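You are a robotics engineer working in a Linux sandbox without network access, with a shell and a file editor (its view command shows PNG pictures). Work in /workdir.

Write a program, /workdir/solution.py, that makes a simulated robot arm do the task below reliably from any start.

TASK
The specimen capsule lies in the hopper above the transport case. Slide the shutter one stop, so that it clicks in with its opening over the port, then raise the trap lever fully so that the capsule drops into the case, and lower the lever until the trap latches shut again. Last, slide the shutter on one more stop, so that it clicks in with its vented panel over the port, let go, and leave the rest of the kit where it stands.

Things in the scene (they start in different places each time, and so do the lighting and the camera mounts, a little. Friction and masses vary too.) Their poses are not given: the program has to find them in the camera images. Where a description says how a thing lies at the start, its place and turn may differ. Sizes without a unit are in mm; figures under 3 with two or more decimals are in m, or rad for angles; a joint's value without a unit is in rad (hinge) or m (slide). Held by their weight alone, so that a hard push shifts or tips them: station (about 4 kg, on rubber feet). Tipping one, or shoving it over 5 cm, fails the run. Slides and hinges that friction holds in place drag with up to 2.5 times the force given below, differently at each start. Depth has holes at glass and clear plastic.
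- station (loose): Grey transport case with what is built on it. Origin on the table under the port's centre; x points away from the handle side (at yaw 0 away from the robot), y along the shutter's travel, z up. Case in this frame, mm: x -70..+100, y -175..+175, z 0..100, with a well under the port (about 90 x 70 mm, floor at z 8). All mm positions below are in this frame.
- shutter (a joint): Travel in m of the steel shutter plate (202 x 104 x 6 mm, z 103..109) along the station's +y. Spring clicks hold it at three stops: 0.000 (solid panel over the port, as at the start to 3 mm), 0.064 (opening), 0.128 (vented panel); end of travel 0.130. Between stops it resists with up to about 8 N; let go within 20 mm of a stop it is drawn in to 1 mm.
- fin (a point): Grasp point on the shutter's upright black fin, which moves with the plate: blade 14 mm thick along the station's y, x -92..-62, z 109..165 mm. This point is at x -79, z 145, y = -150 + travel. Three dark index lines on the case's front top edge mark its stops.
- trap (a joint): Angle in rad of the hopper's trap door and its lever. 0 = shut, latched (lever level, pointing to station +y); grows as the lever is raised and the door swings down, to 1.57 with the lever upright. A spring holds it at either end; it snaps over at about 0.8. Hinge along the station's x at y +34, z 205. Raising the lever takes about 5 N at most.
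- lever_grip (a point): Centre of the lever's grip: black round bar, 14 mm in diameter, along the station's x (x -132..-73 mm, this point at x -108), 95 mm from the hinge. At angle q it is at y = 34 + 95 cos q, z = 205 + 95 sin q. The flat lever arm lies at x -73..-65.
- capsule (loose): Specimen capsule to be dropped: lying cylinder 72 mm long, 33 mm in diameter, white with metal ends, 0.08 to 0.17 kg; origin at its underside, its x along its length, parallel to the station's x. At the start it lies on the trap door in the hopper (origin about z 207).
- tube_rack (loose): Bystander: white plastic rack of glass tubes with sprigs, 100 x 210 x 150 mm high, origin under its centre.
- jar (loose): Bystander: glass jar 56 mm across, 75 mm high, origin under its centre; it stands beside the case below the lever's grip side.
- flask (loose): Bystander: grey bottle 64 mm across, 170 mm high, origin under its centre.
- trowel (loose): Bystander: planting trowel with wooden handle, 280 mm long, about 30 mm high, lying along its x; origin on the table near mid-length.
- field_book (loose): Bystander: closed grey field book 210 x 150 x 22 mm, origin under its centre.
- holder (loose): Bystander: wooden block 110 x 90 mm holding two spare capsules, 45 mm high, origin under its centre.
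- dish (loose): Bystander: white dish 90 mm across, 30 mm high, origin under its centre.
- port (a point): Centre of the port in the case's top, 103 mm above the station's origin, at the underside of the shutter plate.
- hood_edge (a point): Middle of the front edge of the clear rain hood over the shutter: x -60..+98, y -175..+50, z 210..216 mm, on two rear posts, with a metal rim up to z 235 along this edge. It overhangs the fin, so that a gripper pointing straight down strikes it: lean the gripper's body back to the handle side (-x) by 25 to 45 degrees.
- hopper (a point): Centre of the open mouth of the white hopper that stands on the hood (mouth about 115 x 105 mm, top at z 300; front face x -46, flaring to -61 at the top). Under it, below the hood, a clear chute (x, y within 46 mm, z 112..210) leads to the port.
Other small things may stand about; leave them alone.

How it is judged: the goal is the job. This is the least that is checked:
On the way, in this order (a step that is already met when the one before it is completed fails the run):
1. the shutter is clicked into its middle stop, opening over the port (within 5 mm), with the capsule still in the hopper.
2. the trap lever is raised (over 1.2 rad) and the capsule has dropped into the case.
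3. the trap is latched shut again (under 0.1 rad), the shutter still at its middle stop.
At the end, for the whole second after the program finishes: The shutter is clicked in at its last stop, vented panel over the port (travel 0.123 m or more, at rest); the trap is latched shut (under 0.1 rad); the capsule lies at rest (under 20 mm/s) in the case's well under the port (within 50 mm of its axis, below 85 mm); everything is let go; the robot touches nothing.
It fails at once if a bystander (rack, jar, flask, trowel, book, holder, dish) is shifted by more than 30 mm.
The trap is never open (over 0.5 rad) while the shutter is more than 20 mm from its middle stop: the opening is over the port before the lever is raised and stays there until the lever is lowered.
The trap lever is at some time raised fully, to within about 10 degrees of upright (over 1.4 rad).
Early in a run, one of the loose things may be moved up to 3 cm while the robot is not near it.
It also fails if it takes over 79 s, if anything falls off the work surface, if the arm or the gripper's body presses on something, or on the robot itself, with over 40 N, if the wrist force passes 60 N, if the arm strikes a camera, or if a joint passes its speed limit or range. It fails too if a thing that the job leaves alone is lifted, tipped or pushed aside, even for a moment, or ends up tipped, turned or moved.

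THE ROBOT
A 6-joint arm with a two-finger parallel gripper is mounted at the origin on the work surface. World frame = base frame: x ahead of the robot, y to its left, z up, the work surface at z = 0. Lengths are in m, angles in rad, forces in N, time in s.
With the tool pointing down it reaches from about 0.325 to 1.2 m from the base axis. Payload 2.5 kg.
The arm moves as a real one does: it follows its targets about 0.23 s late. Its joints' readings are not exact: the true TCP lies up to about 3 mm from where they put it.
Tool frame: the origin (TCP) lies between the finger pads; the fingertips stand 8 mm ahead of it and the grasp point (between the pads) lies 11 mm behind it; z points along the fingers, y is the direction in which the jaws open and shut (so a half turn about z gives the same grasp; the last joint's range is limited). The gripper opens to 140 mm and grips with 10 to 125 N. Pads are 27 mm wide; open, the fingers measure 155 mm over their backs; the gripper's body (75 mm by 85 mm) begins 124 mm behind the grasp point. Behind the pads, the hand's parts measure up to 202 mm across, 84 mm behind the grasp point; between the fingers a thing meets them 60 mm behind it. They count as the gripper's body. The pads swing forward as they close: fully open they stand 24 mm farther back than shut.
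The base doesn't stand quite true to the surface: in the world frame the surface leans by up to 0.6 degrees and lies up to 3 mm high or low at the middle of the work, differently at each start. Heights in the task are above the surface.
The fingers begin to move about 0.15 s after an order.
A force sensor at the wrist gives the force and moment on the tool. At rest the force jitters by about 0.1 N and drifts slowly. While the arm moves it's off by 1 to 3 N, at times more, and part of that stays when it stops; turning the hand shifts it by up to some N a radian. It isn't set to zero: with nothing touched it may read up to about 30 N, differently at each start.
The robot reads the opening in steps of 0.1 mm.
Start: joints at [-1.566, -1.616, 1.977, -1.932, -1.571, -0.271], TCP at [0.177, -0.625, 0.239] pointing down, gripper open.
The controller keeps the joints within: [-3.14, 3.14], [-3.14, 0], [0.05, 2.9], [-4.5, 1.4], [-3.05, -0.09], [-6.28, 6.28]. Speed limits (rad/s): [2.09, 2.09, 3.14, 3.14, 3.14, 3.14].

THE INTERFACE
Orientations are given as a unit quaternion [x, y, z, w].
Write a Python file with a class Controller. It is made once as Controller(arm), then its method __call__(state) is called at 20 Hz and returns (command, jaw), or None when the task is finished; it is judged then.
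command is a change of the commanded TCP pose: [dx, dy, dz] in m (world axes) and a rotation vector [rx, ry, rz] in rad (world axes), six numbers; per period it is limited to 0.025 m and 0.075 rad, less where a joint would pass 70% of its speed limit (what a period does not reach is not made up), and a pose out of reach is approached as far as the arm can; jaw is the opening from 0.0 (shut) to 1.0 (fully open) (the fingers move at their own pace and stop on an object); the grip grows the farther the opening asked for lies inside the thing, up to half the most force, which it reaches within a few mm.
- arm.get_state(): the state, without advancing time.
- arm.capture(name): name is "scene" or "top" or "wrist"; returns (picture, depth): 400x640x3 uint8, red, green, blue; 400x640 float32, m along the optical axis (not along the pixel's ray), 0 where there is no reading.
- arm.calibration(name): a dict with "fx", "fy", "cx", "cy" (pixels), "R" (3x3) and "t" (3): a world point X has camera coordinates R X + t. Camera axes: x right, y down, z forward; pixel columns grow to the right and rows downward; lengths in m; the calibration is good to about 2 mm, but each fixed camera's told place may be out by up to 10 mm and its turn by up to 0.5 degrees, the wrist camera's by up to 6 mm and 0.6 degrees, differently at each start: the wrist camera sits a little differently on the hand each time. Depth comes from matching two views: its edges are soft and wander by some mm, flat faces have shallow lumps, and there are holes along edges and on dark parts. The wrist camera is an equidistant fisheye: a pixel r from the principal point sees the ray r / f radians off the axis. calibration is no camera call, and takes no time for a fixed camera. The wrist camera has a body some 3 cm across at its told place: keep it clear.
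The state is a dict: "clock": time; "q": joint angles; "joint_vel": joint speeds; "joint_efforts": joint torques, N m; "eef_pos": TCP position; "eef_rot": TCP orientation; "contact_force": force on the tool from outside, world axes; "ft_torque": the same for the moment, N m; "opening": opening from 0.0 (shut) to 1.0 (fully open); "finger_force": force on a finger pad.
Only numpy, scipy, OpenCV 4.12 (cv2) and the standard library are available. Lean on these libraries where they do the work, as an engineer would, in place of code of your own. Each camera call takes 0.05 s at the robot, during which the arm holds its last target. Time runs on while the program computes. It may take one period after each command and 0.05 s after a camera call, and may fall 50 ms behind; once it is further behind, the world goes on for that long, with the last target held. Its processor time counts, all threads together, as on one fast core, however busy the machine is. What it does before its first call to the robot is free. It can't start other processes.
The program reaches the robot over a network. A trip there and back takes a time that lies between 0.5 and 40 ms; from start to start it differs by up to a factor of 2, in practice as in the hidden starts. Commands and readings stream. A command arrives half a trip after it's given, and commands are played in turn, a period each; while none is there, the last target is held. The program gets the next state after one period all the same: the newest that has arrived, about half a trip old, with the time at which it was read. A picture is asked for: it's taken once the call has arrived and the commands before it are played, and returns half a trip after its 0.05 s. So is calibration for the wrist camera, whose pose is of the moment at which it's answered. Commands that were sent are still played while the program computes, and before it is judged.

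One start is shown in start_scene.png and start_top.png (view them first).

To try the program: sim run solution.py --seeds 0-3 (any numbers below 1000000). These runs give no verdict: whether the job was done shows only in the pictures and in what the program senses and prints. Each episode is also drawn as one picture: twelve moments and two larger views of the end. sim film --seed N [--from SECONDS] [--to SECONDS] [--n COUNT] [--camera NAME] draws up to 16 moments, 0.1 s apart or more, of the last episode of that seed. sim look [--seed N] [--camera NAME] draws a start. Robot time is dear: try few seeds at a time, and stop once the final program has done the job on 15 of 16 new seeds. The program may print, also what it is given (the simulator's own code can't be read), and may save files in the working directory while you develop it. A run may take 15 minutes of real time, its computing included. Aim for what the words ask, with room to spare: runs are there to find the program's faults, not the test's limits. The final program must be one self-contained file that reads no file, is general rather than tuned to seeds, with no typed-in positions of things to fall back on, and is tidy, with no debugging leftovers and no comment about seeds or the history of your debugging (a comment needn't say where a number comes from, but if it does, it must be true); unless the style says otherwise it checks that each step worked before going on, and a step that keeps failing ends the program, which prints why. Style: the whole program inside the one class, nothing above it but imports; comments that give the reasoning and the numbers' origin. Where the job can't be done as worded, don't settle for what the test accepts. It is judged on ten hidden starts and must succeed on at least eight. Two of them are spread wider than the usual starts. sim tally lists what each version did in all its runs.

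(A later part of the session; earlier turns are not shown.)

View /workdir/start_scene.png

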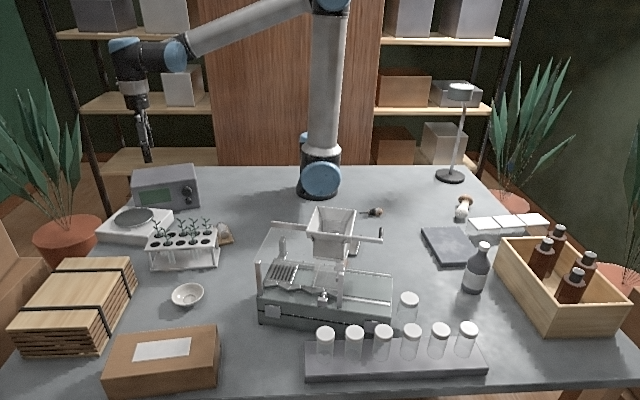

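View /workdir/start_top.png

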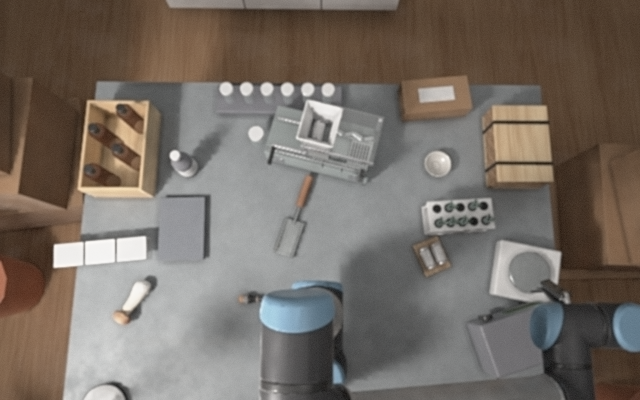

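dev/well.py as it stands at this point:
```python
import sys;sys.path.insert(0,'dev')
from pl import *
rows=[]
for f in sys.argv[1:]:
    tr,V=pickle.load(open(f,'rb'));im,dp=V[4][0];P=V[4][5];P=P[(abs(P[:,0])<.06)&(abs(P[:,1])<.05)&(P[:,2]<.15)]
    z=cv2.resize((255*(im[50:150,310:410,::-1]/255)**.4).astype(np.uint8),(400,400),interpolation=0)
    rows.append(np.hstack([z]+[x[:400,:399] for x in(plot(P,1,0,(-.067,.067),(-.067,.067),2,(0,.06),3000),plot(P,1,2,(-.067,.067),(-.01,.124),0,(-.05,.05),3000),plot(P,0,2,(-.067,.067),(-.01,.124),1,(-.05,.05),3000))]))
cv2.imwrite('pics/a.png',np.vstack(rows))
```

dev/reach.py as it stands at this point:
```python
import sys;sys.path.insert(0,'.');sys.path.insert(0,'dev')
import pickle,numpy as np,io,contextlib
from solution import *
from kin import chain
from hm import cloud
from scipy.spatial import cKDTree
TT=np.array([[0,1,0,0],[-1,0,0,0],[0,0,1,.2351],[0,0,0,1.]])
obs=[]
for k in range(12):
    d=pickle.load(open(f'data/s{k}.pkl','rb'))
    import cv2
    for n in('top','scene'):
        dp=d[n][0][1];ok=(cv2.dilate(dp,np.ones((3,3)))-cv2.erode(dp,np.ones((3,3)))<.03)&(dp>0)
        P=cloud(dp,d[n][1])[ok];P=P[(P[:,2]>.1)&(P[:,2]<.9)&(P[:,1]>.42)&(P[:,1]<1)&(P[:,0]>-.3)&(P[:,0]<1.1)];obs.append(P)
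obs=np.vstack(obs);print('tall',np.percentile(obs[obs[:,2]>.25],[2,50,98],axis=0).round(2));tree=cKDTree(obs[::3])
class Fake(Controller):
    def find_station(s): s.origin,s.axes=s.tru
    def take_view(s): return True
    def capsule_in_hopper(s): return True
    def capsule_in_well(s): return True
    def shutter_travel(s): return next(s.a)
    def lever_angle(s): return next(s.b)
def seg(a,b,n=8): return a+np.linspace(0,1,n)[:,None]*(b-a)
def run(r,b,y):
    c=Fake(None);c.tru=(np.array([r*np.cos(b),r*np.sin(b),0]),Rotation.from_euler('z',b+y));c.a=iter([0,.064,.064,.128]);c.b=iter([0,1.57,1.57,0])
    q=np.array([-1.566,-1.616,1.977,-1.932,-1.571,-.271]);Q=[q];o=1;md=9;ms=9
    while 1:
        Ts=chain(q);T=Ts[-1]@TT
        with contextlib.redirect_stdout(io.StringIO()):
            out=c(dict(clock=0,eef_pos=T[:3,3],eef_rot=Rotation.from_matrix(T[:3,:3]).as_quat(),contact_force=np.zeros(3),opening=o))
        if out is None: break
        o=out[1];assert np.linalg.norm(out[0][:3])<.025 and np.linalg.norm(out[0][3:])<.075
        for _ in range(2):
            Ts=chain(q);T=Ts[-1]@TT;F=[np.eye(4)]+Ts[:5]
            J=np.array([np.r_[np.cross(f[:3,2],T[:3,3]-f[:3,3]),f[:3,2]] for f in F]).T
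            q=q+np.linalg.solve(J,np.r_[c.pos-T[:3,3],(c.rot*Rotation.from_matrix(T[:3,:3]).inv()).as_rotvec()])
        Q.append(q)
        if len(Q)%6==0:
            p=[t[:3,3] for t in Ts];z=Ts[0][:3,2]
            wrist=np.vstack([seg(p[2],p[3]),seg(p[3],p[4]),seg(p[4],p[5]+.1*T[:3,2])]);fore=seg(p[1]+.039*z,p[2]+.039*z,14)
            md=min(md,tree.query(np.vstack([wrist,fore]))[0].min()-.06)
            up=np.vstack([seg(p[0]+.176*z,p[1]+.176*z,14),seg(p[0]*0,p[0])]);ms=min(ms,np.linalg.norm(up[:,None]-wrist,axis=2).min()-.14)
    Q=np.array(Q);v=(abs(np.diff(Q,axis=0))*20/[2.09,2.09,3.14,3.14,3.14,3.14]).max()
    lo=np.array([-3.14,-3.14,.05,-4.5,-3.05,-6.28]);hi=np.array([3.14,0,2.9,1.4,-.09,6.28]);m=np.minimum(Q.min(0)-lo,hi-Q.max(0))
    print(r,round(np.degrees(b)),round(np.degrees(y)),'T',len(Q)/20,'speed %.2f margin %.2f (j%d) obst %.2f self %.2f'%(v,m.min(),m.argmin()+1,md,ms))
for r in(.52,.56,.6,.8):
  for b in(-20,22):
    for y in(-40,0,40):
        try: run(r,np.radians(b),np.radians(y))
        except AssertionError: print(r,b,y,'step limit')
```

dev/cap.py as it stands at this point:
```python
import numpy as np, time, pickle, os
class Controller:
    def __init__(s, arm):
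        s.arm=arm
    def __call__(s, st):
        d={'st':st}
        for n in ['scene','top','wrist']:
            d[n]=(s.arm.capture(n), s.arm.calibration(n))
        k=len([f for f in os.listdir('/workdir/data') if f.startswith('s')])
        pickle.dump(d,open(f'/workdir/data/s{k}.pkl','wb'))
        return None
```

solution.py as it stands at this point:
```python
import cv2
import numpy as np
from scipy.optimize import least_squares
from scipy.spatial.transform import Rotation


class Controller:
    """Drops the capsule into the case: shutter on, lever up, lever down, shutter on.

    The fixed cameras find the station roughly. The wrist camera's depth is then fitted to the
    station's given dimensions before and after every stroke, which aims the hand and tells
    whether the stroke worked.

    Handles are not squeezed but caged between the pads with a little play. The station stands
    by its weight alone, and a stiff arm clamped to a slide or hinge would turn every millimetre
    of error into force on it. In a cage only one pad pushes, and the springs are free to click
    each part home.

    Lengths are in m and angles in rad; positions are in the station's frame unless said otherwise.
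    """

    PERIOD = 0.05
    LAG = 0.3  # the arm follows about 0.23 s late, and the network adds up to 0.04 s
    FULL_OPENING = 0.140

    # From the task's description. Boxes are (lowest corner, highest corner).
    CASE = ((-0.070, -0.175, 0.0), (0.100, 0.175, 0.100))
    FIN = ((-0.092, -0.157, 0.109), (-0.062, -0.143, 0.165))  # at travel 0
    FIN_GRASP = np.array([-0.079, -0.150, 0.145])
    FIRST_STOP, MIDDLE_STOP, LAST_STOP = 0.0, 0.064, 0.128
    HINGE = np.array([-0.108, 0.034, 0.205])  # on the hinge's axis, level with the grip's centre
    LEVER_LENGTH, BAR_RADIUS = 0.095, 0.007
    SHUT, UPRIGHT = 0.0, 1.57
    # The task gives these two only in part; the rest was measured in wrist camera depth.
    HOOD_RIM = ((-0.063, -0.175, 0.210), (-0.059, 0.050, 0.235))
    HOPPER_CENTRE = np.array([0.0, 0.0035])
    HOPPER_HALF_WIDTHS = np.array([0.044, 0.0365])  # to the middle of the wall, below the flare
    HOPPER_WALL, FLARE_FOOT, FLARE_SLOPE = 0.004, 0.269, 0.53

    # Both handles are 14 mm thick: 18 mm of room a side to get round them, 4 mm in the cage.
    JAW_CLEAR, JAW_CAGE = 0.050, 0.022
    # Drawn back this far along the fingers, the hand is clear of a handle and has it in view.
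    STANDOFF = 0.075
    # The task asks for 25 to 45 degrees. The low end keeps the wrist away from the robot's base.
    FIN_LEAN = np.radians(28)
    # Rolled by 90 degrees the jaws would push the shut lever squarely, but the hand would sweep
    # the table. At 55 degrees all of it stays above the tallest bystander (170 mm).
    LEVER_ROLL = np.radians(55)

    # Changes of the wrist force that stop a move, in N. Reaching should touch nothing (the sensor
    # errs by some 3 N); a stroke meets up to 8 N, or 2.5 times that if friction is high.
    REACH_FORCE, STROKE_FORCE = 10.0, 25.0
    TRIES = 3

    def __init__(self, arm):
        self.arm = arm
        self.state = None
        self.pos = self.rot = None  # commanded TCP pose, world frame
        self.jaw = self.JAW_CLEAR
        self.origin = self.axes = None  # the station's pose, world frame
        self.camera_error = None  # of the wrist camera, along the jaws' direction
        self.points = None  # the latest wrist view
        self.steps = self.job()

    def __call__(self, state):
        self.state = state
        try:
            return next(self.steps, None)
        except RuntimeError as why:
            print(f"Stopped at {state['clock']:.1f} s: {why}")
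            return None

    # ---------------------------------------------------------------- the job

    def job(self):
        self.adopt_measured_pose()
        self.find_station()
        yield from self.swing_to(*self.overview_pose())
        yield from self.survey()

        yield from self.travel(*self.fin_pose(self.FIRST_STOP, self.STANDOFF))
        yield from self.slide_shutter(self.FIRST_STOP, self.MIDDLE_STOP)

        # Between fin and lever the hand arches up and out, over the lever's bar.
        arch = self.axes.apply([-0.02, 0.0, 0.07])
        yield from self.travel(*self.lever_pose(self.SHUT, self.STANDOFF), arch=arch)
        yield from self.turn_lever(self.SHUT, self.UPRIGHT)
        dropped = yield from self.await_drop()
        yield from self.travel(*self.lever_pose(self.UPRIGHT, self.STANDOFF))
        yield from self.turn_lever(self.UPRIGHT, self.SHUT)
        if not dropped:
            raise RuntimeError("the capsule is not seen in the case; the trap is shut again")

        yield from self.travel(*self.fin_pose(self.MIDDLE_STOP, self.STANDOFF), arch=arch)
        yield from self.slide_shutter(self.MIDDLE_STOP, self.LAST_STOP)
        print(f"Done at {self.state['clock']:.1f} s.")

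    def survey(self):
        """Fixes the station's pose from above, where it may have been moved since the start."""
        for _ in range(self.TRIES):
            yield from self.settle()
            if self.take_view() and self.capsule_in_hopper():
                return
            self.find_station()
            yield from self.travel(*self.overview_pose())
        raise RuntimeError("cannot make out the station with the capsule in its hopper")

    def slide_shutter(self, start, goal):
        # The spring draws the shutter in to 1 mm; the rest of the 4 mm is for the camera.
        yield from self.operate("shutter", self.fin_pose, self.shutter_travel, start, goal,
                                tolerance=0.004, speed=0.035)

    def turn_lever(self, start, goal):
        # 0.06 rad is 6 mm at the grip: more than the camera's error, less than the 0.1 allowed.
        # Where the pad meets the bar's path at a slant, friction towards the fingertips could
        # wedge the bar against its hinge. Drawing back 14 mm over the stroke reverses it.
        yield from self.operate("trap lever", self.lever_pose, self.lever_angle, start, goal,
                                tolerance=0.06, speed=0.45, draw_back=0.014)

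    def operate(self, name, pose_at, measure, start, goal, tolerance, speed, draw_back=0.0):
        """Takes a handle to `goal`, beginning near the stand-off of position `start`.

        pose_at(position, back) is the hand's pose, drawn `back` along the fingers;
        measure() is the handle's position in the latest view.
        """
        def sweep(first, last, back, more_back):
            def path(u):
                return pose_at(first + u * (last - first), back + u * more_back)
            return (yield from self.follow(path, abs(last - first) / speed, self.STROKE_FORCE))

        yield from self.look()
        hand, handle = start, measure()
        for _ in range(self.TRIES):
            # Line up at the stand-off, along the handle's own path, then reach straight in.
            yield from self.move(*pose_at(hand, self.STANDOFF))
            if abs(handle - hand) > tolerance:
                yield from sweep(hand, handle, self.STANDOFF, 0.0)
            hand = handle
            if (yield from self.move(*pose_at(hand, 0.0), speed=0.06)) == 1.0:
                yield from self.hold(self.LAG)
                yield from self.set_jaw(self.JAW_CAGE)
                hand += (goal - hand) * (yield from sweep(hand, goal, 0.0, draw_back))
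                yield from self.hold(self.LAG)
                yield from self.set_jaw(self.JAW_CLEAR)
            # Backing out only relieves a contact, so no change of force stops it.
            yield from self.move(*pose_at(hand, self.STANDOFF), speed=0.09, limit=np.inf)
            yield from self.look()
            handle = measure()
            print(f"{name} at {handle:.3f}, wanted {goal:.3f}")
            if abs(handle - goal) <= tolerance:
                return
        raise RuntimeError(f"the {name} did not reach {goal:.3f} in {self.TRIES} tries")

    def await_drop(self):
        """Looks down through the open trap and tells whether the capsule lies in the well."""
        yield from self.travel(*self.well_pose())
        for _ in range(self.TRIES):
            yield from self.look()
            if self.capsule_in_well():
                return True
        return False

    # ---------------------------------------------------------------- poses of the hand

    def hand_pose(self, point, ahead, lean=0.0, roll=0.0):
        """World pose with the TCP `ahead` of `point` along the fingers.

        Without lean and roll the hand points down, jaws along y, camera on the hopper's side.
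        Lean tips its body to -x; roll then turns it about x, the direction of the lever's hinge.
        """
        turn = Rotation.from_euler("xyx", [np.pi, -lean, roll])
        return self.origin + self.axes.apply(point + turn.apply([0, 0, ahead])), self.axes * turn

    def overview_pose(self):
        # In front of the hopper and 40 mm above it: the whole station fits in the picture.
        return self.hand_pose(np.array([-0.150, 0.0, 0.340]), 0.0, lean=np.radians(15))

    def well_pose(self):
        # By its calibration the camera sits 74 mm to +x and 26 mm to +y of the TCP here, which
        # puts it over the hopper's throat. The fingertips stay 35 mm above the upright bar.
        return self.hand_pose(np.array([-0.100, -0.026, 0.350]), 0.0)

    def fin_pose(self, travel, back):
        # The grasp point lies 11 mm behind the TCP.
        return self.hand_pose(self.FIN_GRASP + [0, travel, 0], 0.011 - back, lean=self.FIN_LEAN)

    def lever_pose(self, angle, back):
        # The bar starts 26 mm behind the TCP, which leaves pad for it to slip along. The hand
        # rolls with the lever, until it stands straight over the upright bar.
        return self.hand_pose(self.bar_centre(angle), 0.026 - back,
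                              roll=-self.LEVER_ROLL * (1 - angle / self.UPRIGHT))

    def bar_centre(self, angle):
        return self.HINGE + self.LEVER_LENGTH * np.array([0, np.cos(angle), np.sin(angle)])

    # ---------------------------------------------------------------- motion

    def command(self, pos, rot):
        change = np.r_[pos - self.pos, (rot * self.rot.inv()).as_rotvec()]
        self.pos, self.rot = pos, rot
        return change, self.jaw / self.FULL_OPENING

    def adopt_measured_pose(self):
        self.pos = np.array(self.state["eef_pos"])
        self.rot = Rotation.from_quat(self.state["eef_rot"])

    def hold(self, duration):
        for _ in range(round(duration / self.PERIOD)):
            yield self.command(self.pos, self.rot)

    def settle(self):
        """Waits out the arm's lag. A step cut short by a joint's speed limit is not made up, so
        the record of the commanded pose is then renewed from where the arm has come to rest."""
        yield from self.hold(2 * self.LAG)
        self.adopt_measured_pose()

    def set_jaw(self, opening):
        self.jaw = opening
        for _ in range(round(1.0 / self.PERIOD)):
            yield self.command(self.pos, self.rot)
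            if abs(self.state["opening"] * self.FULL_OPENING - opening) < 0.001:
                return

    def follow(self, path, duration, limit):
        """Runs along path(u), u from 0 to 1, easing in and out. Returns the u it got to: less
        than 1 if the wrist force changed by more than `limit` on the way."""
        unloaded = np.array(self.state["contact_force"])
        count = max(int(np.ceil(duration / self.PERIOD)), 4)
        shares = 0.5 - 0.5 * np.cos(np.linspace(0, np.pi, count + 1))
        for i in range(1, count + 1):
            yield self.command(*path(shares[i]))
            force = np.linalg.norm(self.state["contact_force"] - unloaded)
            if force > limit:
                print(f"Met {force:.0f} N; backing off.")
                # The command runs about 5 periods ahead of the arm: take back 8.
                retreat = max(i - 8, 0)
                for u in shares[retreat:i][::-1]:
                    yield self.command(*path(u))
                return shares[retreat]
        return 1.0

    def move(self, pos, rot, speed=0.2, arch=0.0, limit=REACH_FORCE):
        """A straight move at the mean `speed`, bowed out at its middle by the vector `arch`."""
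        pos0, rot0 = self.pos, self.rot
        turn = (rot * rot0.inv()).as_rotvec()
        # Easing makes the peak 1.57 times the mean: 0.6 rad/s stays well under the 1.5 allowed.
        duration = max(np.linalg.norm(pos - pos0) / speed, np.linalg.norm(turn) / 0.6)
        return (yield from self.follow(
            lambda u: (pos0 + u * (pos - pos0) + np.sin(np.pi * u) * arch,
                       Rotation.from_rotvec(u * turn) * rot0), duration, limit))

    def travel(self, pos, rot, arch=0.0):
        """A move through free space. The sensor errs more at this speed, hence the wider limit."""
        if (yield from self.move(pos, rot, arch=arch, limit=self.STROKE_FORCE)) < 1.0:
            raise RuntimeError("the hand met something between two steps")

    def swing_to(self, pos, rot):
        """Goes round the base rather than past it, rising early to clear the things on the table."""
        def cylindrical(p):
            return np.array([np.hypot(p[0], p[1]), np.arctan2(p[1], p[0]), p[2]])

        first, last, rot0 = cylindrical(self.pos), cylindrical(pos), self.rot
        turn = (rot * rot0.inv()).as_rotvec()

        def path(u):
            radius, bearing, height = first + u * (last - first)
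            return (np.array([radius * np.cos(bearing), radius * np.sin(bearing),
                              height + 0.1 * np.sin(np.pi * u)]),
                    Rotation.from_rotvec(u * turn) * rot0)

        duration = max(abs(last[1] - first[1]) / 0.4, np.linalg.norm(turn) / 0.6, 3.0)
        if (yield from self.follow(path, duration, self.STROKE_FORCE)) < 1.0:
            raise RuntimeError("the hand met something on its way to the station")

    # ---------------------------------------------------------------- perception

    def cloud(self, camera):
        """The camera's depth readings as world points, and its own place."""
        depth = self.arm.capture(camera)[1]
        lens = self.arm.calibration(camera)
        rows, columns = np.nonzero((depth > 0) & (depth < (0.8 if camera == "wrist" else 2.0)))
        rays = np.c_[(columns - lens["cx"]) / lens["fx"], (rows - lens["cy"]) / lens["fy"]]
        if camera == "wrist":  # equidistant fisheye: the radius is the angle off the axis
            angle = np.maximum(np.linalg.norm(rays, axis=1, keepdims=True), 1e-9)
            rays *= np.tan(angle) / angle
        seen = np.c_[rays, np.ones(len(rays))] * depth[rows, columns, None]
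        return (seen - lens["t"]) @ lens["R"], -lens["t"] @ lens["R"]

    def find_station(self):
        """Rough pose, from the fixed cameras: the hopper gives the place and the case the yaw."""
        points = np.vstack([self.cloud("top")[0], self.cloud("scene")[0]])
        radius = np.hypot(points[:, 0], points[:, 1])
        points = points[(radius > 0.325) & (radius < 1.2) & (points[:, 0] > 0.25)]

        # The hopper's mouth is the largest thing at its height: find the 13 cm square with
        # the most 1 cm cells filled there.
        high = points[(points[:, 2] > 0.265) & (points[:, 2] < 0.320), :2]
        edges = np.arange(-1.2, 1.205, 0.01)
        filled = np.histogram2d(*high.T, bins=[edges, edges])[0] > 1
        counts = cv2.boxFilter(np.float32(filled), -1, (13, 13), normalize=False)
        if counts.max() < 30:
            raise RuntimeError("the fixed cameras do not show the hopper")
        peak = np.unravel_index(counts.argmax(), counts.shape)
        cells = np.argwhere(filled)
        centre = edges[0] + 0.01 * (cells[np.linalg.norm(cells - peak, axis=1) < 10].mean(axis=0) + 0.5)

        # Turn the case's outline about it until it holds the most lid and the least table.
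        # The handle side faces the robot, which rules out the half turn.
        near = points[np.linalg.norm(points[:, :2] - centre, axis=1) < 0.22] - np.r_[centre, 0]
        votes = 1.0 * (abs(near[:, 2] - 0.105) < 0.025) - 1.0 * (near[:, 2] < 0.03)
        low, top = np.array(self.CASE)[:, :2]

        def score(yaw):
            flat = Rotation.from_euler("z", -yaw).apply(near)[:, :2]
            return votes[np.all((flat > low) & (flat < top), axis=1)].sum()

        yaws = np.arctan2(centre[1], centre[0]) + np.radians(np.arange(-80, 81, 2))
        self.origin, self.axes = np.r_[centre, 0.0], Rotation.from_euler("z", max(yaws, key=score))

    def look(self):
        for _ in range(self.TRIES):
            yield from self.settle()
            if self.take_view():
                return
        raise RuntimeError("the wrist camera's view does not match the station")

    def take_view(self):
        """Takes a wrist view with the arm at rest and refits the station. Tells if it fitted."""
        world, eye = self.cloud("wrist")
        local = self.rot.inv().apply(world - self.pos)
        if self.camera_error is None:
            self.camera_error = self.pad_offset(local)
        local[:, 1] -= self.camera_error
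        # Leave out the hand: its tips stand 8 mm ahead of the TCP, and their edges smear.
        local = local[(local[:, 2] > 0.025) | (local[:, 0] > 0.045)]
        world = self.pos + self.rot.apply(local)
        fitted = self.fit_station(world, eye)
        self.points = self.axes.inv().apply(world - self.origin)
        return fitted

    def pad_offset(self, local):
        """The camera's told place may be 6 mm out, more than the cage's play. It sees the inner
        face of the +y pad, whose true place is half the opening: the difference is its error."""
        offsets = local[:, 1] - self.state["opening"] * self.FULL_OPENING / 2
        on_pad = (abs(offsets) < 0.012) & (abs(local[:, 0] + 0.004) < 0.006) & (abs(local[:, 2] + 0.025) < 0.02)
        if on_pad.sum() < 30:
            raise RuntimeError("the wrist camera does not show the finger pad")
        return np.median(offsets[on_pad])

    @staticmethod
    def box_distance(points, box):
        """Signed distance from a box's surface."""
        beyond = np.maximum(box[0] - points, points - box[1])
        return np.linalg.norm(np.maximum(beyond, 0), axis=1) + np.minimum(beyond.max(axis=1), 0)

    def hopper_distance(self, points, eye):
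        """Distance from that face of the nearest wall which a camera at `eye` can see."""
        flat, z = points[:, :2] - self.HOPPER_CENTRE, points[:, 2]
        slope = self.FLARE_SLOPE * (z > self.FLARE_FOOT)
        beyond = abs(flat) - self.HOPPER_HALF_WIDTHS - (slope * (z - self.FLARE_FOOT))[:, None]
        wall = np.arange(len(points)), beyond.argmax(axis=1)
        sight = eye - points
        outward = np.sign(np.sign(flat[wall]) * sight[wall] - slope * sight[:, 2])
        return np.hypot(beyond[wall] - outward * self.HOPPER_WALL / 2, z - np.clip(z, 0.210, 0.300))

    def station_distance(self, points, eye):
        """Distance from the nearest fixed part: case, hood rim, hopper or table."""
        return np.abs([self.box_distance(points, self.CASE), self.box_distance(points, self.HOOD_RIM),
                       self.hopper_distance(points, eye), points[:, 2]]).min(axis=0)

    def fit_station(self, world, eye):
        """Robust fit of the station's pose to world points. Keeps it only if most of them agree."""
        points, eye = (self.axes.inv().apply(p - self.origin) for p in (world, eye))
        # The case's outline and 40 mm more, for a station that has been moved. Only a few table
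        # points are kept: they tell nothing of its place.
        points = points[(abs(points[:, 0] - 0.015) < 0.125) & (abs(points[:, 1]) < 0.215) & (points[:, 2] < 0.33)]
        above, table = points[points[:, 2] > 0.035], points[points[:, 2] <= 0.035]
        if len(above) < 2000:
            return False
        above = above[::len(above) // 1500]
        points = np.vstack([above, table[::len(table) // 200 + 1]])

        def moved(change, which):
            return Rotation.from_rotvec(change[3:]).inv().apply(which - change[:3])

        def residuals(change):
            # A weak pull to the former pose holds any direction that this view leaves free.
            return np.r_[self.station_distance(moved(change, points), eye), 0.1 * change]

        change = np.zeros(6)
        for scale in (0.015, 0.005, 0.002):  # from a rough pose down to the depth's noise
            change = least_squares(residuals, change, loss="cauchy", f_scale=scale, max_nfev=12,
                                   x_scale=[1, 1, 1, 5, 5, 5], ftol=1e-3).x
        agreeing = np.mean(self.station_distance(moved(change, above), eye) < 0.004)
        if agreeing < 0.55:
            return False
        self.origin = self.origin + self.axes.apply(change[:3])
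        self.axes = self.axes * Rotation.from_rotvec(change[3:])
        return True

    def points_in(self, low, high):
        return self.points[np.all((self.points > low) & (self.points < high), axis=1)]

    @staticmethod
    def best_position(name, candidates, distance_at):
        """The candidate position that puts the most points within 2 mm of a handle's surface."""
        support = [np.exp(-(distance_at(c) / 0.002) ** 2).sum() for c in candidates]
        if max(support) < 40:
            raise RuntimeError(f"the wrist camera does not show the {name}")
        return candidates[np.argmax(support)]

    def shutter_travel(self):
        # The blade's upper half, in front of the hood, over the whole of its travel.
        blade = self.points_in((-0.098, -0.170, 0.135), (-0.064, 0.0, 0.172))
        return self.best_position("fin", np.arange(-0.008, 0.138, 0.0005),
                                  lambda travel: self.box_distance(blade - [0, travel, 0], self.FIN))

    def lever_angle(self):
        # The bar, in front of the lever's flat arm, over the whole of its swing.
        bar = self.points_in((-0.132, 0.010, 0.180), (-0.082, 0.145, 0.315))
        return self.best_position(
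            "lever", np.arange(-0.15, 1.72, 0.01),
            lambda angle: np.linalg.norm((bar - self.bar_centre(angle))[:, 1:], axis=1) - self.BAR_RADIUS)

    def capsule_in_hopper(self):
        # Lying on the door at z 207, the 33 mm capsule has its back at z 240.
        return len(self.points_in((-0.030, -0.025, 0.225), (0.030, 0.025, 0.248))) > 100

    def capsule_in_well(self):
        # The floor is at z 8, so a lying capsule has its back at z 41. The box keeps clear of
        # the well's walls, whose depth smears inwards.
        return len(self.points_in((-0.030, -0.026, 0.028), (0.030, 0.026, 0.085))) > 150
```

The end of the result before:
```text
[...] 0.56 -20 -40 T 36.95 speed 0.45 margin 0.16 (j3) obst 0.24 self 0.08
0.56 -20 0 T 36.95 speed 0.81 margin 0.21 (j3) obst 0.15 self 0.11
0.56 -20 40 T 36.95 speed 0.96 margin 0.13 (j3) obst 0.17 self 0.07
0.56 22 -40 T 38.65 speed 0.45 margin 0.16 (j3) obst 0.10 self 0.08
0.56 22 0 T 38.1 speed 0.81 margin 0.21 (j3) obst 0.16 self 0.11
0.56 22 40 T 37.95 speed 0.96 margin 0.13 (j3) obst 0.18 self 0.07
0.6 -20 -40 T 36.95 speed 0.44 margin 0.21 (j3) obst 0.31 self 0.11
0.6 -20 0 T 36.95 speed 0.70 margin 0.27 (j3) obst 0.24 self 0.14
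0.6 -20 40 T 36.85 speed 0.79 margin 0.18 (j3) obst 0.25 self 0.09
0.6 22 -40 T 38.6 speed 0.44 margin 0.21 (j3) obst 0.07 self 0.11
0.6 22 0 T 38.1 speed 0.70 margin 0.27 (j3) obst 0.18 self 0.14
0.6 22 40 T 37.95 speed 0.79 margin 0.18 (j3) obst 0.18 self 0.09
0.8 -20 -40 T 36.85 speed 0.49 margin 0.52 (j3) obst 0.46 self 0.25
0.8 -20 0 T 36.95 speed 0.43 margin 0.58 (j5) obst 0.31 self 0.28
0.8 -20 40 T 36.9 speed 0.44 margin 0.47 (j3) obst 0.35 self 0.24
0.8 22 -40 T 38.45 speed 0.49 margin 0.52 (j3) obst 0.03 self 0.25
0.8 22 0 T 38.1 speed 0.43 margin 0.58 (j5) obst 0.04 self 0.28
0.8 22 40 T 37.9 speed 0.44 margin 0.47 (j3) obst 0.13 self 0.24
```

```bash
cd /workdir; python3 - <<'E'
s=open('solution.py').read()
def rep(a,b):
    global s
    assert s.count(a)==1,a
    s=s.replace(a,b)
rep("[-0.02, 0.0, 0.07]","[-0.01, 0.0, 0.07]")
rep('''        """A move through free space. The sensor errs more at this speed, hence the wider limit."""
        if (yield from self.move(pos, rot, arch=arch, limit=self.STROKE_FORCE)) < 1.0:''','''        """A move through free space. The sensor errs more on long moves, hence the wider limit."""
        if (yield from self.move(pos, rot, arch=arch, limit=self.STROKE_FORCE)) < 1.0:''')
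rep("speed=0.2, arch","speed=0.1, arch")
rep('''        # Easing makes the peak 1.57 times the mean: 0.6 rad/s stays well under the 1.5 allowed.
        duration = max(np.linalg.norm(pos - pos0) / speed, np.linalg.norm(turn) / 0.6)
''','''        # Slow on purpose: with the hand tilted, the wrist can pass close to the base's axis, where
        # the first joint must turn fast and the controller would cut steps short.
        duration = max(np.linalg.norm(pos - pos0) / speed, np.linalg.norm(turn) / 0.28)
''')
rep("speed=0.09, limit","limit")
open('solution.py','w').write(s)
s=open('dev/reach.py').read()
rep("md=min(md,tree.query(np.vstack([wrist,fore]))[0].min()-.06)","W=np.vstack([wrist,fore]);dd,ii=tree.query(W,k=15);dd=dd[:,-1]-.06;k=dd.argmin()\n            if dd[k]<md: md=dd[k];wh=(len(Q)/20,W[k].round(2),tree.data[ii[k,-1]].round(2))")
rep("md,ms))","md,ms),wh,(abs(np.diff(Q,axis=0)).max(1)).argmax()/20)")
open('dev/reach.py','w').write(s)
E
OMP_NUM_THREADS=1 python3 dev/reach.py
```

```text
tall [[-0.06  0.55  0.41]
 [-0.04  0.58  0.45]
 [-0.02  0.63  0.46]]
0.52 -20 -40 T 42.45 speed 0.29 margin 0.12 (j3) obst 0.17 self 0.06 (6.3, array([-0.25,  0.43,  0.47]), array([-0.06,  0.55,  0.42])) 1.65
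0.52 -20 0 T 42.5 speed 0.44 margin 0.17 (j3) obst 0.05 self 0.09 (12.0, array([-0.04,  0.49,  0.55]), array([-0.04,  0.56,  0.46])) 35.05
0.52 -20 40 T 42.45 speed 0.54 margin 0.10 (j3) obst 0.09 self 0.05 (13.5, array([-0.15,  0.47,  0.54]), array([-0.05,  0.56,  0.46])) 34.0
0.52 22 -40 T 44.15 speed 0.29 margin 0.12 (j3) obst 0.14 self 0.06 (19.2, array([0.45, 0.44, 0.27]), array([0.62, 0.43, 0.17])) 2.6
0.52 22 0 T 43.65 speed 0.44 margin 0.17 (j3) obst 0.14 self 0.09 (16.8, array([0.15, 0.5 , 0.51]), array([-0.02,  0.57,  0.44])) 36.2
0.52 22 40 T 43.4 speed 0.54 margin 0.10 (j3) obst 0.19 self 0.05 (17.1, array([0.03, 0.31, 0.43]), array([-0.05,  0.55,  0.46])) 35.0
0.56 -20 -40 T 42.45 speed 0.29 margin 0.16 (j3) obst 0.25 self 0.08 (6.0, array([-0.26,  0.35,  0.56]), array([-0.06,  0.56,  0.45])) 1.65
0.56 -20 0 T 42.5 speed 0.37 margin 0.21 (j3) obst 0.16 self 0.11 (11.4, array([-0.09,  0.42,  0.62]), array([-0.04,  0.56,  0.46])) 35.0
0.56 -20 40 T 42.45 speed 0.42 margin 0.13 (j3) obst 0.19 self 0.07 (13.5, array([-0.18,  0.4 ,  0.61]), array([-0.05,  0.55,  0.45])) 31.6
0.56 22 -40 T 44.1 speed 0.30 margin 0.16 (j3) obst 0.11 self 0.08 (19.5, array([0.48, 0.45, 0.27]), array([0.6 , 0.49, 0.16])) 2.6
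0.56 22 0 T 43.65 speed 0.37 margin 0.21 (j3) obst 0.16 self 0.11 (16.8, array([0.19, 0.52, 0.5 ]), array([-0.02,  0.57,  0.44])) 36.15
0.56 22 40 T 43.45 speed 0.42 margin 0.13 (j3) obst 0.19 self 0.07 (16.8, array([0.06, 0.33, 0.43]), array([-0.03,  0.55,  0.43])) 32.6
0.6 -20 -40 T 42.45 speed 0.29 margin 0.21 (j3) obst 0.31 self 0.11 (6.0, array([-0.23,  0.28,  0.63]), array([-0.05,  0.55,  0.45])) 34.8
0.6 -20 0 T 42.5 speed 0.32 margin 0.27 (j3) obst 0.25 self 0.14 (4.8, array([-0.13,  0.35,  0.67]), array([-0.05,  0.57,  0.47])) 34.95
0.6 -20 40 T 42.35 speed 0.35 margin 0.18 (j3) obst 0.27 self 0.09 (13.5, array([-0.2 ,  0.33,  0.65]), array([-0.04,  0.55,  0.46])) 31.5
0.6 22 -40 T 44.05 speed 0.30 margin 0.21 (j3) obst 0.08 self 0.11 (19.5, array([0.52, 0.47, 0.27]), array([0.62, 0.48, 0.17])) 2.55
0.6 22 0 T 43.65 speed 0.32 margin 0.27 (j3) obst 0.19 self 0.14 (16.8, array([0.22, 0.53, 0.5 ]), array([-0.02,  0.57,  0.44])) 36.1
0.6 22 40 T 43.45 speed 0.35 margin 0.18 (j3) obst 0.19 self 0.09 (16.8, array([0.1 , 0.34, 0.43]), array([-0.03,  0.56,  0.43])) 32.6
0.8 -20 -40 T 42.35 speed 0.30 margin 0.52 (j3) obst 0.47 self 0.25 (40.8, array([ 0.51, -0.03,  0.4 ]), array([0.63, 0.42, 0.16])) 34.65
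0.8 -20 0 T 42.45 speed 0.23 margin 0.58 (j5) obst 0.32 self 0.28 (31.8, array([0.8 , 0.18, 0.43]), array([0.69, 0.42, 0.16])) 34.9
0.8 -20 40 T 42.4 speed 0.20 margin 0.47 (j3) obst 0.37 self 0.24 (32.1, array([0.45, 0.12, 0.41]), array([0.63, 0.43, 0.17])) 19.2
0.8 22 -40 T 43.9 speed 0.32 margin 0.52 (j3) obst 0.04 self 0.25 (18.9, array([0.71, 0.55, 0.27]), array([0.68, 0.62, 0.21])) 36.25
0.8 22 0 T 43.55 speed 0.29 margin 0.58 (j5) obst 0.05 self 0.28 (18.9, array([0.56, 0.46, 0.27]), array([0.64, 0.48, 0.18])) 2.2
0.8 22 40 T 43.4 speed 0.27 margin 0.47 (j3) obst 0.14 self 0.24 (18.9, array([0.5 , 0.31, 0.27]), array([0.63, 0.43, 0.18])) 20.2
```

```bash
cd /workdir; rm data/r_*; python3 dev/mk.py; sim run dev/dbg.py --seeds 2-5 | cut -c1-100; sed -i 's/V\[4\]/V[5]/g' dev/well.py; python3 dev/well.py data/r_*.pkl; python3 - <<'E'
import pickle,glob,numpy as np
for f in sorted(glob.glob('data/r_*')):
    tr,V=pickle.load(open(f,'rb'));P=V[5][5];print(f,np.all((P>(-.03,-.026,.028))&(P<(.03,.026,.085)),axis=1).sum(),np.all((V[0][5]>(-.03,-.025,.225))&(V[0][5]<(.03,.025,.248)),axis=1).sum())
E
```

View /workdir/pics/a.png

```text
seed 2: ran (48.02 s, 0.28 s of it while the program computed)
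  peaks (forces smoothed over 0.04 s; joint_speed as a share of its limit): {'wrist_N': 12.16, 'join
  printed:
      view t=3.8 True [ 621.8 -152.9   -2.5] [  0.4   0.4 -41.1] cam -0.1 q [-0.41 -2.03  2.17 -1.96
      view t=6.6 True [ 624.9 -155.3   -2.5] [  0.5   0.2 -41.2] cam -0.1 q [-0.84 -2.18  2.59 -2.46
        move 8.9-10.8 limit 25.0 peak [-8.1 -7.9  5.3] at 0.54
      view t=12.8 True [ 624.2 -154.    -3.2] [  0.6   0.4 -41.2] cam -0.1 q [-0.62 -2.07  2.55 -2.5
    shutter at 0.064, wanted 0.064
      view t=17.5 True [ 620.6 -154.7    1.2] [ -0.   -0.1 -41.1] cam -0.1 q [ 0.1  -1.15  1.54 -1.1
        move 19.8-23.3 limit 25.0 peak [ 0.7  0.8 -3.3] at 0.25
      view t=25.2 True [ 621.7 -152.9   -0.9] [  0.4   0.4 -41. ] cam -0.1 q [-0.42 -1.82  1.95 -1.7
    trap lever at 1.570, wanted 1.570
      view t=26.6 True [ 622.5 -153.8   -0.8] [  0.3   0.3 -41.1] cam -0.1 q [-0.54 -1.86  1.97 -1.6
      view t=28.0 True [ 621.7 -153.    -0.8] [  0.3   0.3 -41. ] cam -0.1 q [-0.42 -1.81  1.94 -1.7
        move 30.3-33.8 limit 25.0 peak [-0.4 -3.8 -2.6] at 0.36
      view t=35.7 True [ 621.1 -155.2    1.2] [  0.   -0.  -41.1] cam -0.1 q [ 0.1  -1.15  1.54 -1.1
    trap lever at -0.010, wanted 0.000
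      view t=40.2 True [ 624.2 -154.2   -3.3] [  0.6   0.4 -41.2] cam -0.1 q [-0.61 -2.08  2.55 -2.5
        move 42.6-44.5 limit 25.0 peak [-8.  -8.1  4.9] at 0.59
      view t=46.5 True [ 624.3 -152.8   -3.5] [  0.7   0.4 -41.2] cam -0.1 q [-0.44 -1.97  2.5  -2.5
    shutter at 0.127, wanted 0.128
    Done at 46.5 s.
    /workdir/data/r_624_-153.pkl
seed 3: ran (48.27 s, 0.28 s of it while the program computed)
  peaks (forces smoothed over 0.04 s; joint_speed as a share of its limit): {'wrist_N': 9.85, 'joint
  printed:
      view t=4.0 True [700.3  23.5   2.7] [ 0.7 -0.4  7.4] cam -1.4 q [-0.42 -2.01  2.15 -1.94 -1.44
      view t=6.9 True [701.3  21.5   4.5] [ 0.6 -0.4  7.3] cam -1.4 q [-0.73 -1.83  2.38 -2.46 -1.19
        move 9.2-11.1 limit 25.0 peak [ 1.5 -8.9 -4.5] at 0.51
      view t=13.1 True [700.8  22.1   3.7] [ 0.7 -0.4  7.4] cam -1.4 q [-0.63 -1.88  2.42 -2.48 -1.2
    shutter at 0.064, wanted 0.064
      view t=17.8 True [7.021e+02 2.310e+01 6.000e-01] [ 0.4 -0.7  7. ] cam -1.4 q [ 0.46 -1.44  1.9
        move 20.1-23.6 limit 25.0 peak [ 0.6 -0.4 -3.6] at 0.27
      view t=25.5 True [700.8  23.1   2.8] [ 0.6 -0.4  7.3] cam -1.4 q [-0.24 -1.78  1.92 -1.72 -1.5
    trap lever at 1.560, wanted 1.570
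      view t=26.9 True [701.7  22.9   3.5] [ 0.6 -0.5  7.5] cam -1.4 q [-0.33 -1.75  1.89 -1.71 -1.5
      view t=28.2 True [701.1  22.8   2.9] [ 0.5 -0.5  7.4] cam -1.4 q [-0.24 -1.78  1.91 -1.71 -1.5
        move 30.5-34.0 limit 25.0 peak [ 0.1 -4.  -1.8] at 0.34
      view t=35.9 True [7.011e+02 2.310e+01 5.000e-01] [ 0.4 -0.5  7. ] cam -1.4 q [ 0.46 -1.43  1.9
    trap lever at -0.010, wanted 0.000
      view t=40.5 True [701.   22.2   3.6] [ 0.7 -0.4  7.4] cam -1.4 q [-0.63 -1.88  2.43 -2.5  -1.2
        move 42.8-44.7 limit 25.0 peak [ 0.8 -8.8 -5.4] at 0.59
      view t=46.7 True [700.7  23.    3. ] [ 0.8 -0.4  7.4] cam -1.4 q [-0.51 -1.92  2.45 -2.51 -1.2
    shutter at 0.128, wanted 0.128
    Done at 46.7 s.
    /workdir/data/r_701_23.pkl
seed 4: ran (48.44 s, 0.26 s of it while the program computed)
  peaks (forces smoothed over 0.04 s; joint_speed as a share of its limit): {'wrist_N': 9.98, 'joint
  printed:
        move 0.0-3.6 limit 25.0 peak [ 2.7 -2.   1.3] at 0.90
      view t=4.2 True [636.2 109.5  -1.7] [ 0.4  0.3 33.5] cam -0.9 q [-0.46 -2.08  2.17 -1.8  -1.35
      view t=7.2 True [6.377e+02 1.087e+02 1.000e-01] [ 0.3  0.3 33.4] cam -0.9 q [-0.67 -1.77  2.3 
        move 9.6-11.4 limit 25.0 peak [ 1.6 -8.2 -6.1] at 0.59
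      view t=13.4 True [ 6.373e+02  1.088e+02 -3.000e-01] [ 0.4  0.4 33.4] cam -0.9 q [-0.62 -1.86  
    shutter at 0.064, wanted 0.064
      view t=18.0 True [637.  103.6  -2.4] [ 0.3  0.4 33.3] cam -0.9 q [ 0.63 -1.71  2.35 -2.15 -2.5
        move 20.3-23.8 limit 25.0 peak [-2.6  5.  -0.7] at 0.40
      view t=25.7 True [634.6 108.9  -2.3] [ 0.4  0.4 33.8] cam -0.9 q [-0.19 -1.86  1.98 -1.68 -1.5
    trap lever at 1.560, wanted 1.570
      view t=27.0 True [635.2 109.   -2. ] [ 0.4  0.3 33.7] cam -0.9 q [-0.26 -1.8   1.93 -1.69 -1.5
      view t=28.4 True [634.3 108.7  -2.3] [ 0.4  0.4 33.7] cam -0.9 q [-0.19 -1.87  1.98 -1.68 -1.5
        move 30.7-34.2 limit 25.0 peak [-0.6 -3.6 -1.9] at 0.24
      view t=36.1 True [637.1 104.   -2.6] [ 0.4  0.5 33.2] cam -0.9 q [ 0.63 -1.71  2.36 -2.15 -2.5
    trap lever at 0.000, wanted 0.000
      view t=40.7 True [ 6.373e+02  1.087e+02 -5.000e-01] [ 0.4  0.5 33.4] cam -0.9 q [-0.63 -1.86  
        move 43.0-44.9 limit 25.0 peak [ 2.7 -8.  -5.6] at 0.58
      view t=46.9 True [ 6.369e+02  1.098e+02 -6.000e-01] [ 0.6  0.4 33.4] cam -0.9 q [-0.56 -1.96  
    shutter at 0.127, wanted 0.128
    Done at 46.9 s.
    /workdir/data/r_637_110.pkl
seed 5: ran (48.35 s, 0.29 s of it while the program computed)
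  peaks (forces smoothed over 0.04 s; joint_speed as a share of its limit): {'wrist_N': 8.72, 'joint
  printed:
      view t=4.3 True [ 6.518e+02  6.280e+01 -2.000e-01] [0.8 0.1 2.7] cam 0.4 q [-0.35 -2.12  2.21 
      view t=7.2 True [654.5  61.5   2.4] [ 0.8 -0.   2.6] cam 0.4 q [-0.72 -2.    2.49 -2.42 -1.23 
        move 9.5-11.3 limit 25.0 peak [-4.6 -7.8 -1.1] at 0.57
      view t=13.3 True [653.3  62.2   1.5] [1.  0.1 2.7] cam 0.4 q [-0.58 -2.03  2.51 -2.45 -1.28 -0
    shutter at 0.063, wanted 0.064
      view t=18.0 True [ 6.518e+02  5.860e+01 -5.000e-01] [ 0.4 -0.2  2.7] cam 0.4 q [ 0.53 -1.4   1
        move 20.3-23.8 limit 25.0 peak [ 2.6  1.  -2.2] at 0.28
      view t=25.7 True [651.2  61.9  -1.3] [0.7 0.  3. ] cam 0.4 q [-0.17 -1.85  1.97 -1.7  -1.56 -0
    trap lever at 1.560, wanted 1.570
      view t=27.0 True [652.2  62.   -1.2] [ 0.7 -0.   2.9] cam 0.4 q [-0.28 -1.84  1.96 -1.69 -1.56
      view t=28.4 True [651.4  62.5  -1.5] [ 0.8 -0.   3. ] cam 0.4 q [-0.17 -1.84  1.97 -1.69 -1.56
        move 30.7-34.2 limit 25.0 peak [-0.2 -3.4 -3.3] at 0.26
      view t=36.1 True [ 6.529e+02  5.870e+01 -3.000e-01] [ 0.4 -0.3  2.7] cam 0.4 q [ 0.53 -1.39  1
    trap lever at -0.010, wanted 0.000
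        move 36.1-40.0 limit 25.0 peak [-1.9 -2.8  1.1] at 0.83
      view t=40.6 True [653.4  62.    1.5] [1.  0.1 2.7] cam 0.4 q [-0.59 -2.03  2.52 -2.46 -1.28 -0
        move 43.0-44.8 limit 25.0 peak [-3.7 -8.2 -0.3] at 0.59
      view t=46.8 True [652.6  63.1   0.9] [1.1 0.1 2.7] cam 0.4 q [-0.43 -2.03  2.52 -2.49 -1.34 -0
    shutter at 0.127, wanted 0.128
    Done at 46.8 s.
    /workdir/data/r_653_63.pkl
seed 2 drawn, picture: /workdir/pics/film_21_2.png
seed 3 drawn, picture: /workdir/pics/film_21_3.png
seed 4 drawn, picture: /workdir/pics/film_21_4.png
seed 5 drawn, picture: /workdir/pics/film_21_5.png
4 run
data/r_624_-153.pkl 440 1255
data/r_637_110.pkl 455 1196
data/r_653_63.pkl 420 1217
data/r_701_23.pkl 428 1249
```

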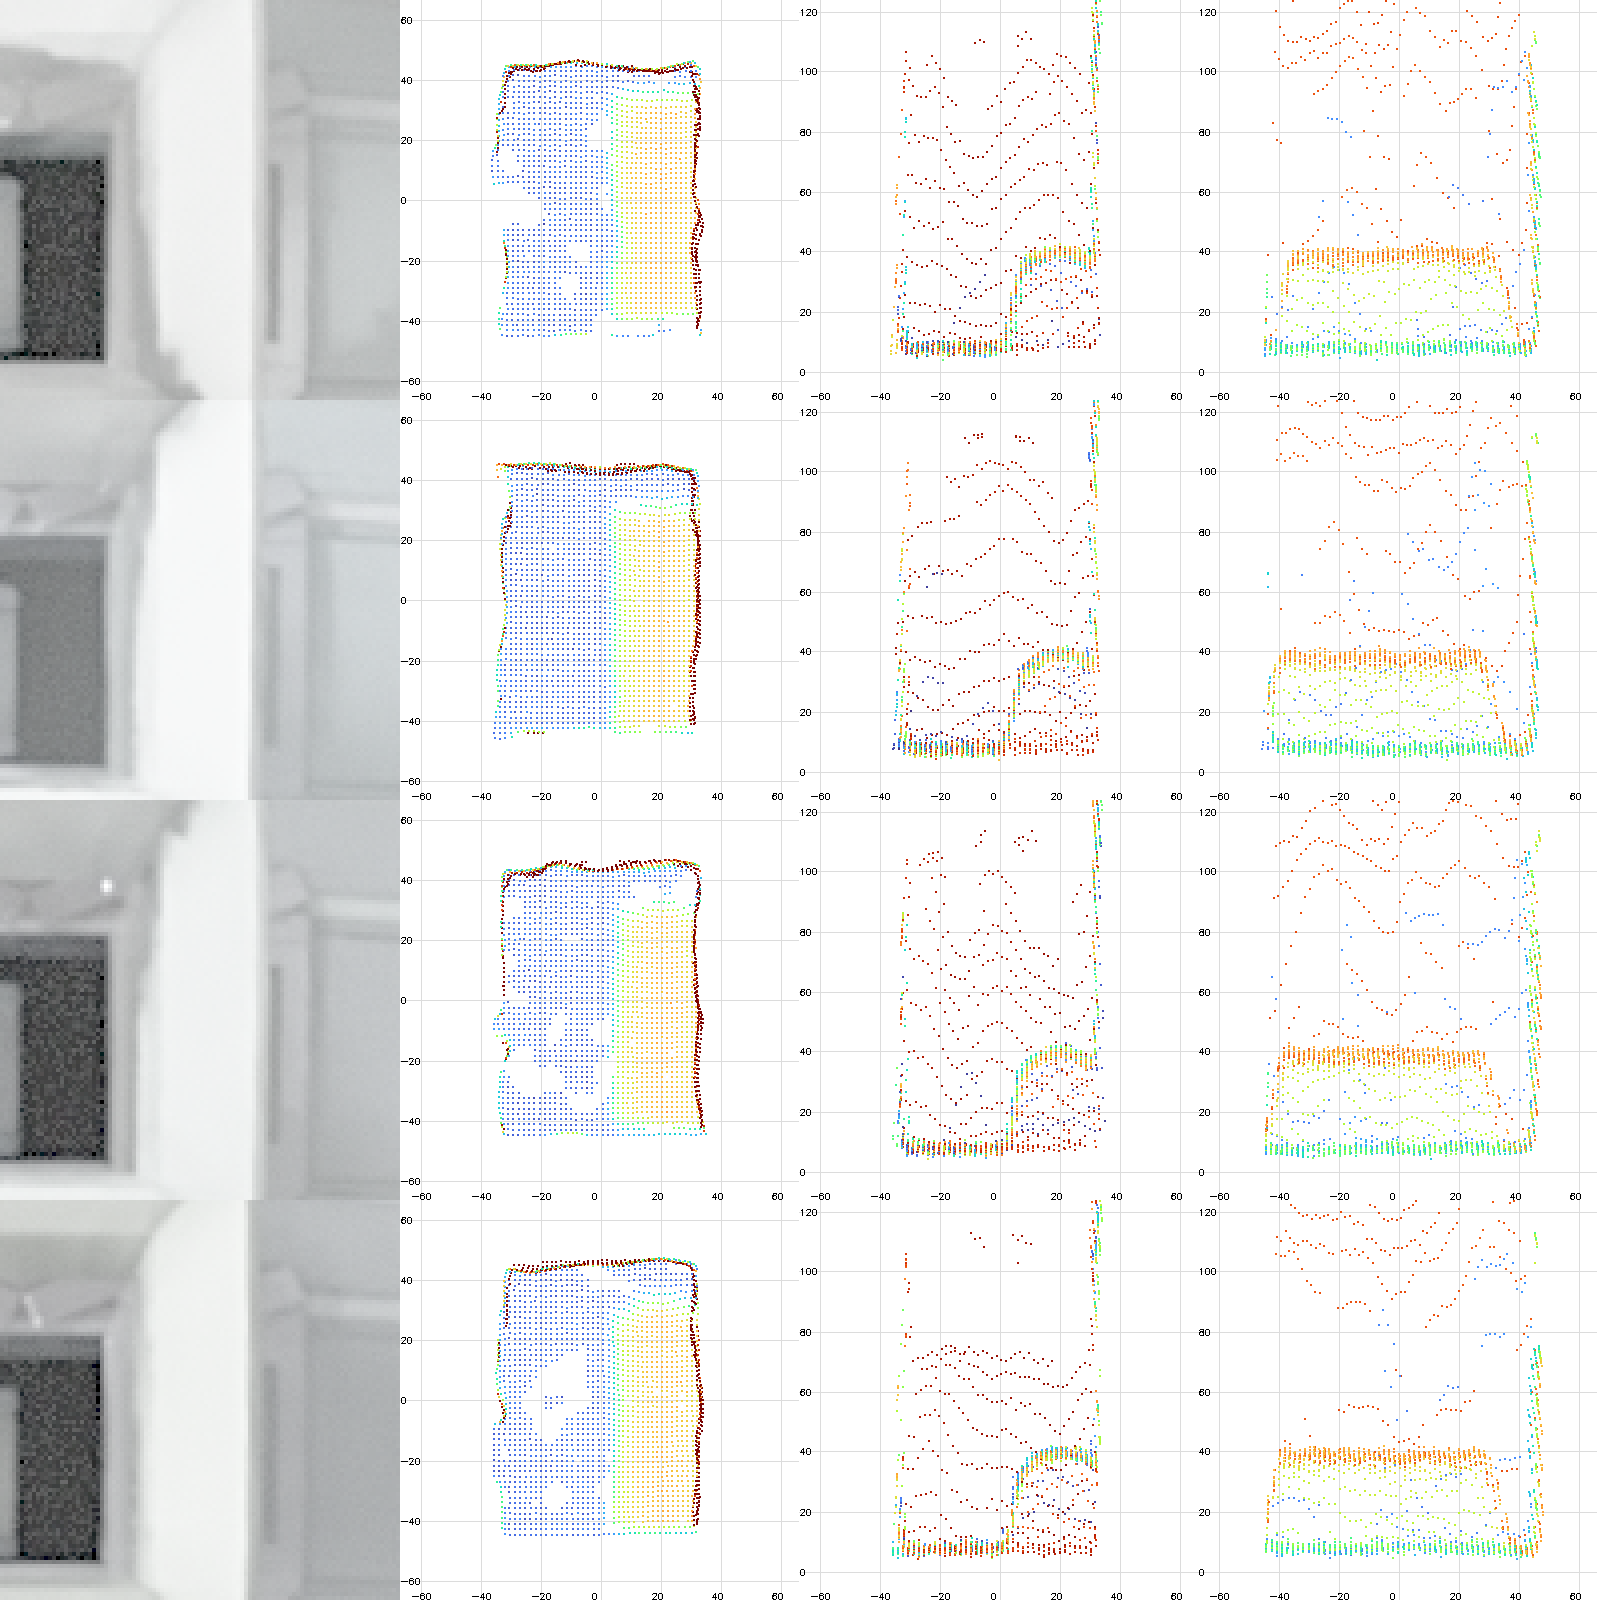

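```bash
cd /workdir; sed -i 's/(0.030, 0.026, 0.085))) > 150/(0.030, 0.026, 0.085))) > 100/' solution.py; python3 - <<'E'
import sys;sys.path.insert(0,'.')
import pickle,numpy as np,cv2,solution
from solution import *
bf=cv2.boxFilter
def spy(*a,**k):
    c=bf(*a,**k);i,j=np.unravel_index(c.argmax(),c.shape);d=c.copy();d[max(i-18,0):i+18,max(j-18,0):j+18]=0;print(c.max(),d.max(),np.array(np.unravel_index(d.argmax(),d.shape))*.01-1.2);return c
cv2.boxFilter=spy
class A2:
    def capture(s,n): return s.d[n][0]
    def calibration(s,n): return s.d[n][1]
for k in range(12):
    a=A2();a.d=pickle.load(open(f'data/s{k}.pkl','rb'));Controller(a).find_station()
E
cat solution.py > dev/fault.py; cat >> dev/fault.py <<'E'

_C=Controller
class Controller(_C):
    n=0; r=0; blocked=False
    def find_station(s):
        super().find_station(); s.origin=s.origin+[.022,-.022,0]
    def follow(s,path,duration,limit):
        if s.jaw==s.JAW_CAGE:
            s.n+=1
            if s.n in (1,3):
                print('fault: short stroke'); yield from super().follow(lambda u:path(.25*u),duration/3,limit); return .25
        return (yield from super().follow(path,duration,limit))
    def move(s,pos,rot,speed=.1,**k):
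        if speed==.06 and s.n==5 and not s.blocked:
            s.blocked=True; print('fault: reach 28 mm off'); pos=pos+s.axes.apply([0,.028,0])
        return (yield from super().move(pos,rot,speed,**k))
E
sim run dev/fault.py --seeds 6-6
```

```text
114.0 5.0 [ 0.21 -0.66]
115.0 5.0 [ 0.21 -0.67]
103.0 4.0 [ 0.21 -0.66]
122.0 7.0 [ 0.2  -0.65]
108.0 3.0 [ 0.2  -0.66]
114.0 5.0 [ 0.2  -0.67]
116.0 4.0 [ 0.21 -0.67]
110.0 7.0 [ 0.2  -0.66]
111.0 5.0 [ 0.2  -0.66]
107.0 7.0 [ 0.21 -0.65]
103.0 4.0 [ 0.2  -0.65]
108.0 2.0 [ 0.19 -0.67]
seed 6: ran (59.33 s, 0.42 s of it while the program computed)
  peaks (forces smoothed over 0.04 s; joint_speed as a share of its limit): {'wrist_N': 15.1, 'joint_speed': 0.28}
  printed:
    fault: short stroke
    shutter at 0.001, wanted 0.064
    shutter at 0.064, wanted 0.064
    fault: short stroke
    trap lever at -0.020, wanted 1.570
    trap lever at 1.580, wanted 1.570
    trap lever at -0.010, wanted 0.000
    fault: reach 28 mm off
    shutter at 0.127, wanted 0.128
    Done at 57.9 s.
seed 6 drawn, picture: /workdir/pics/film_22_6.png
1 run
```

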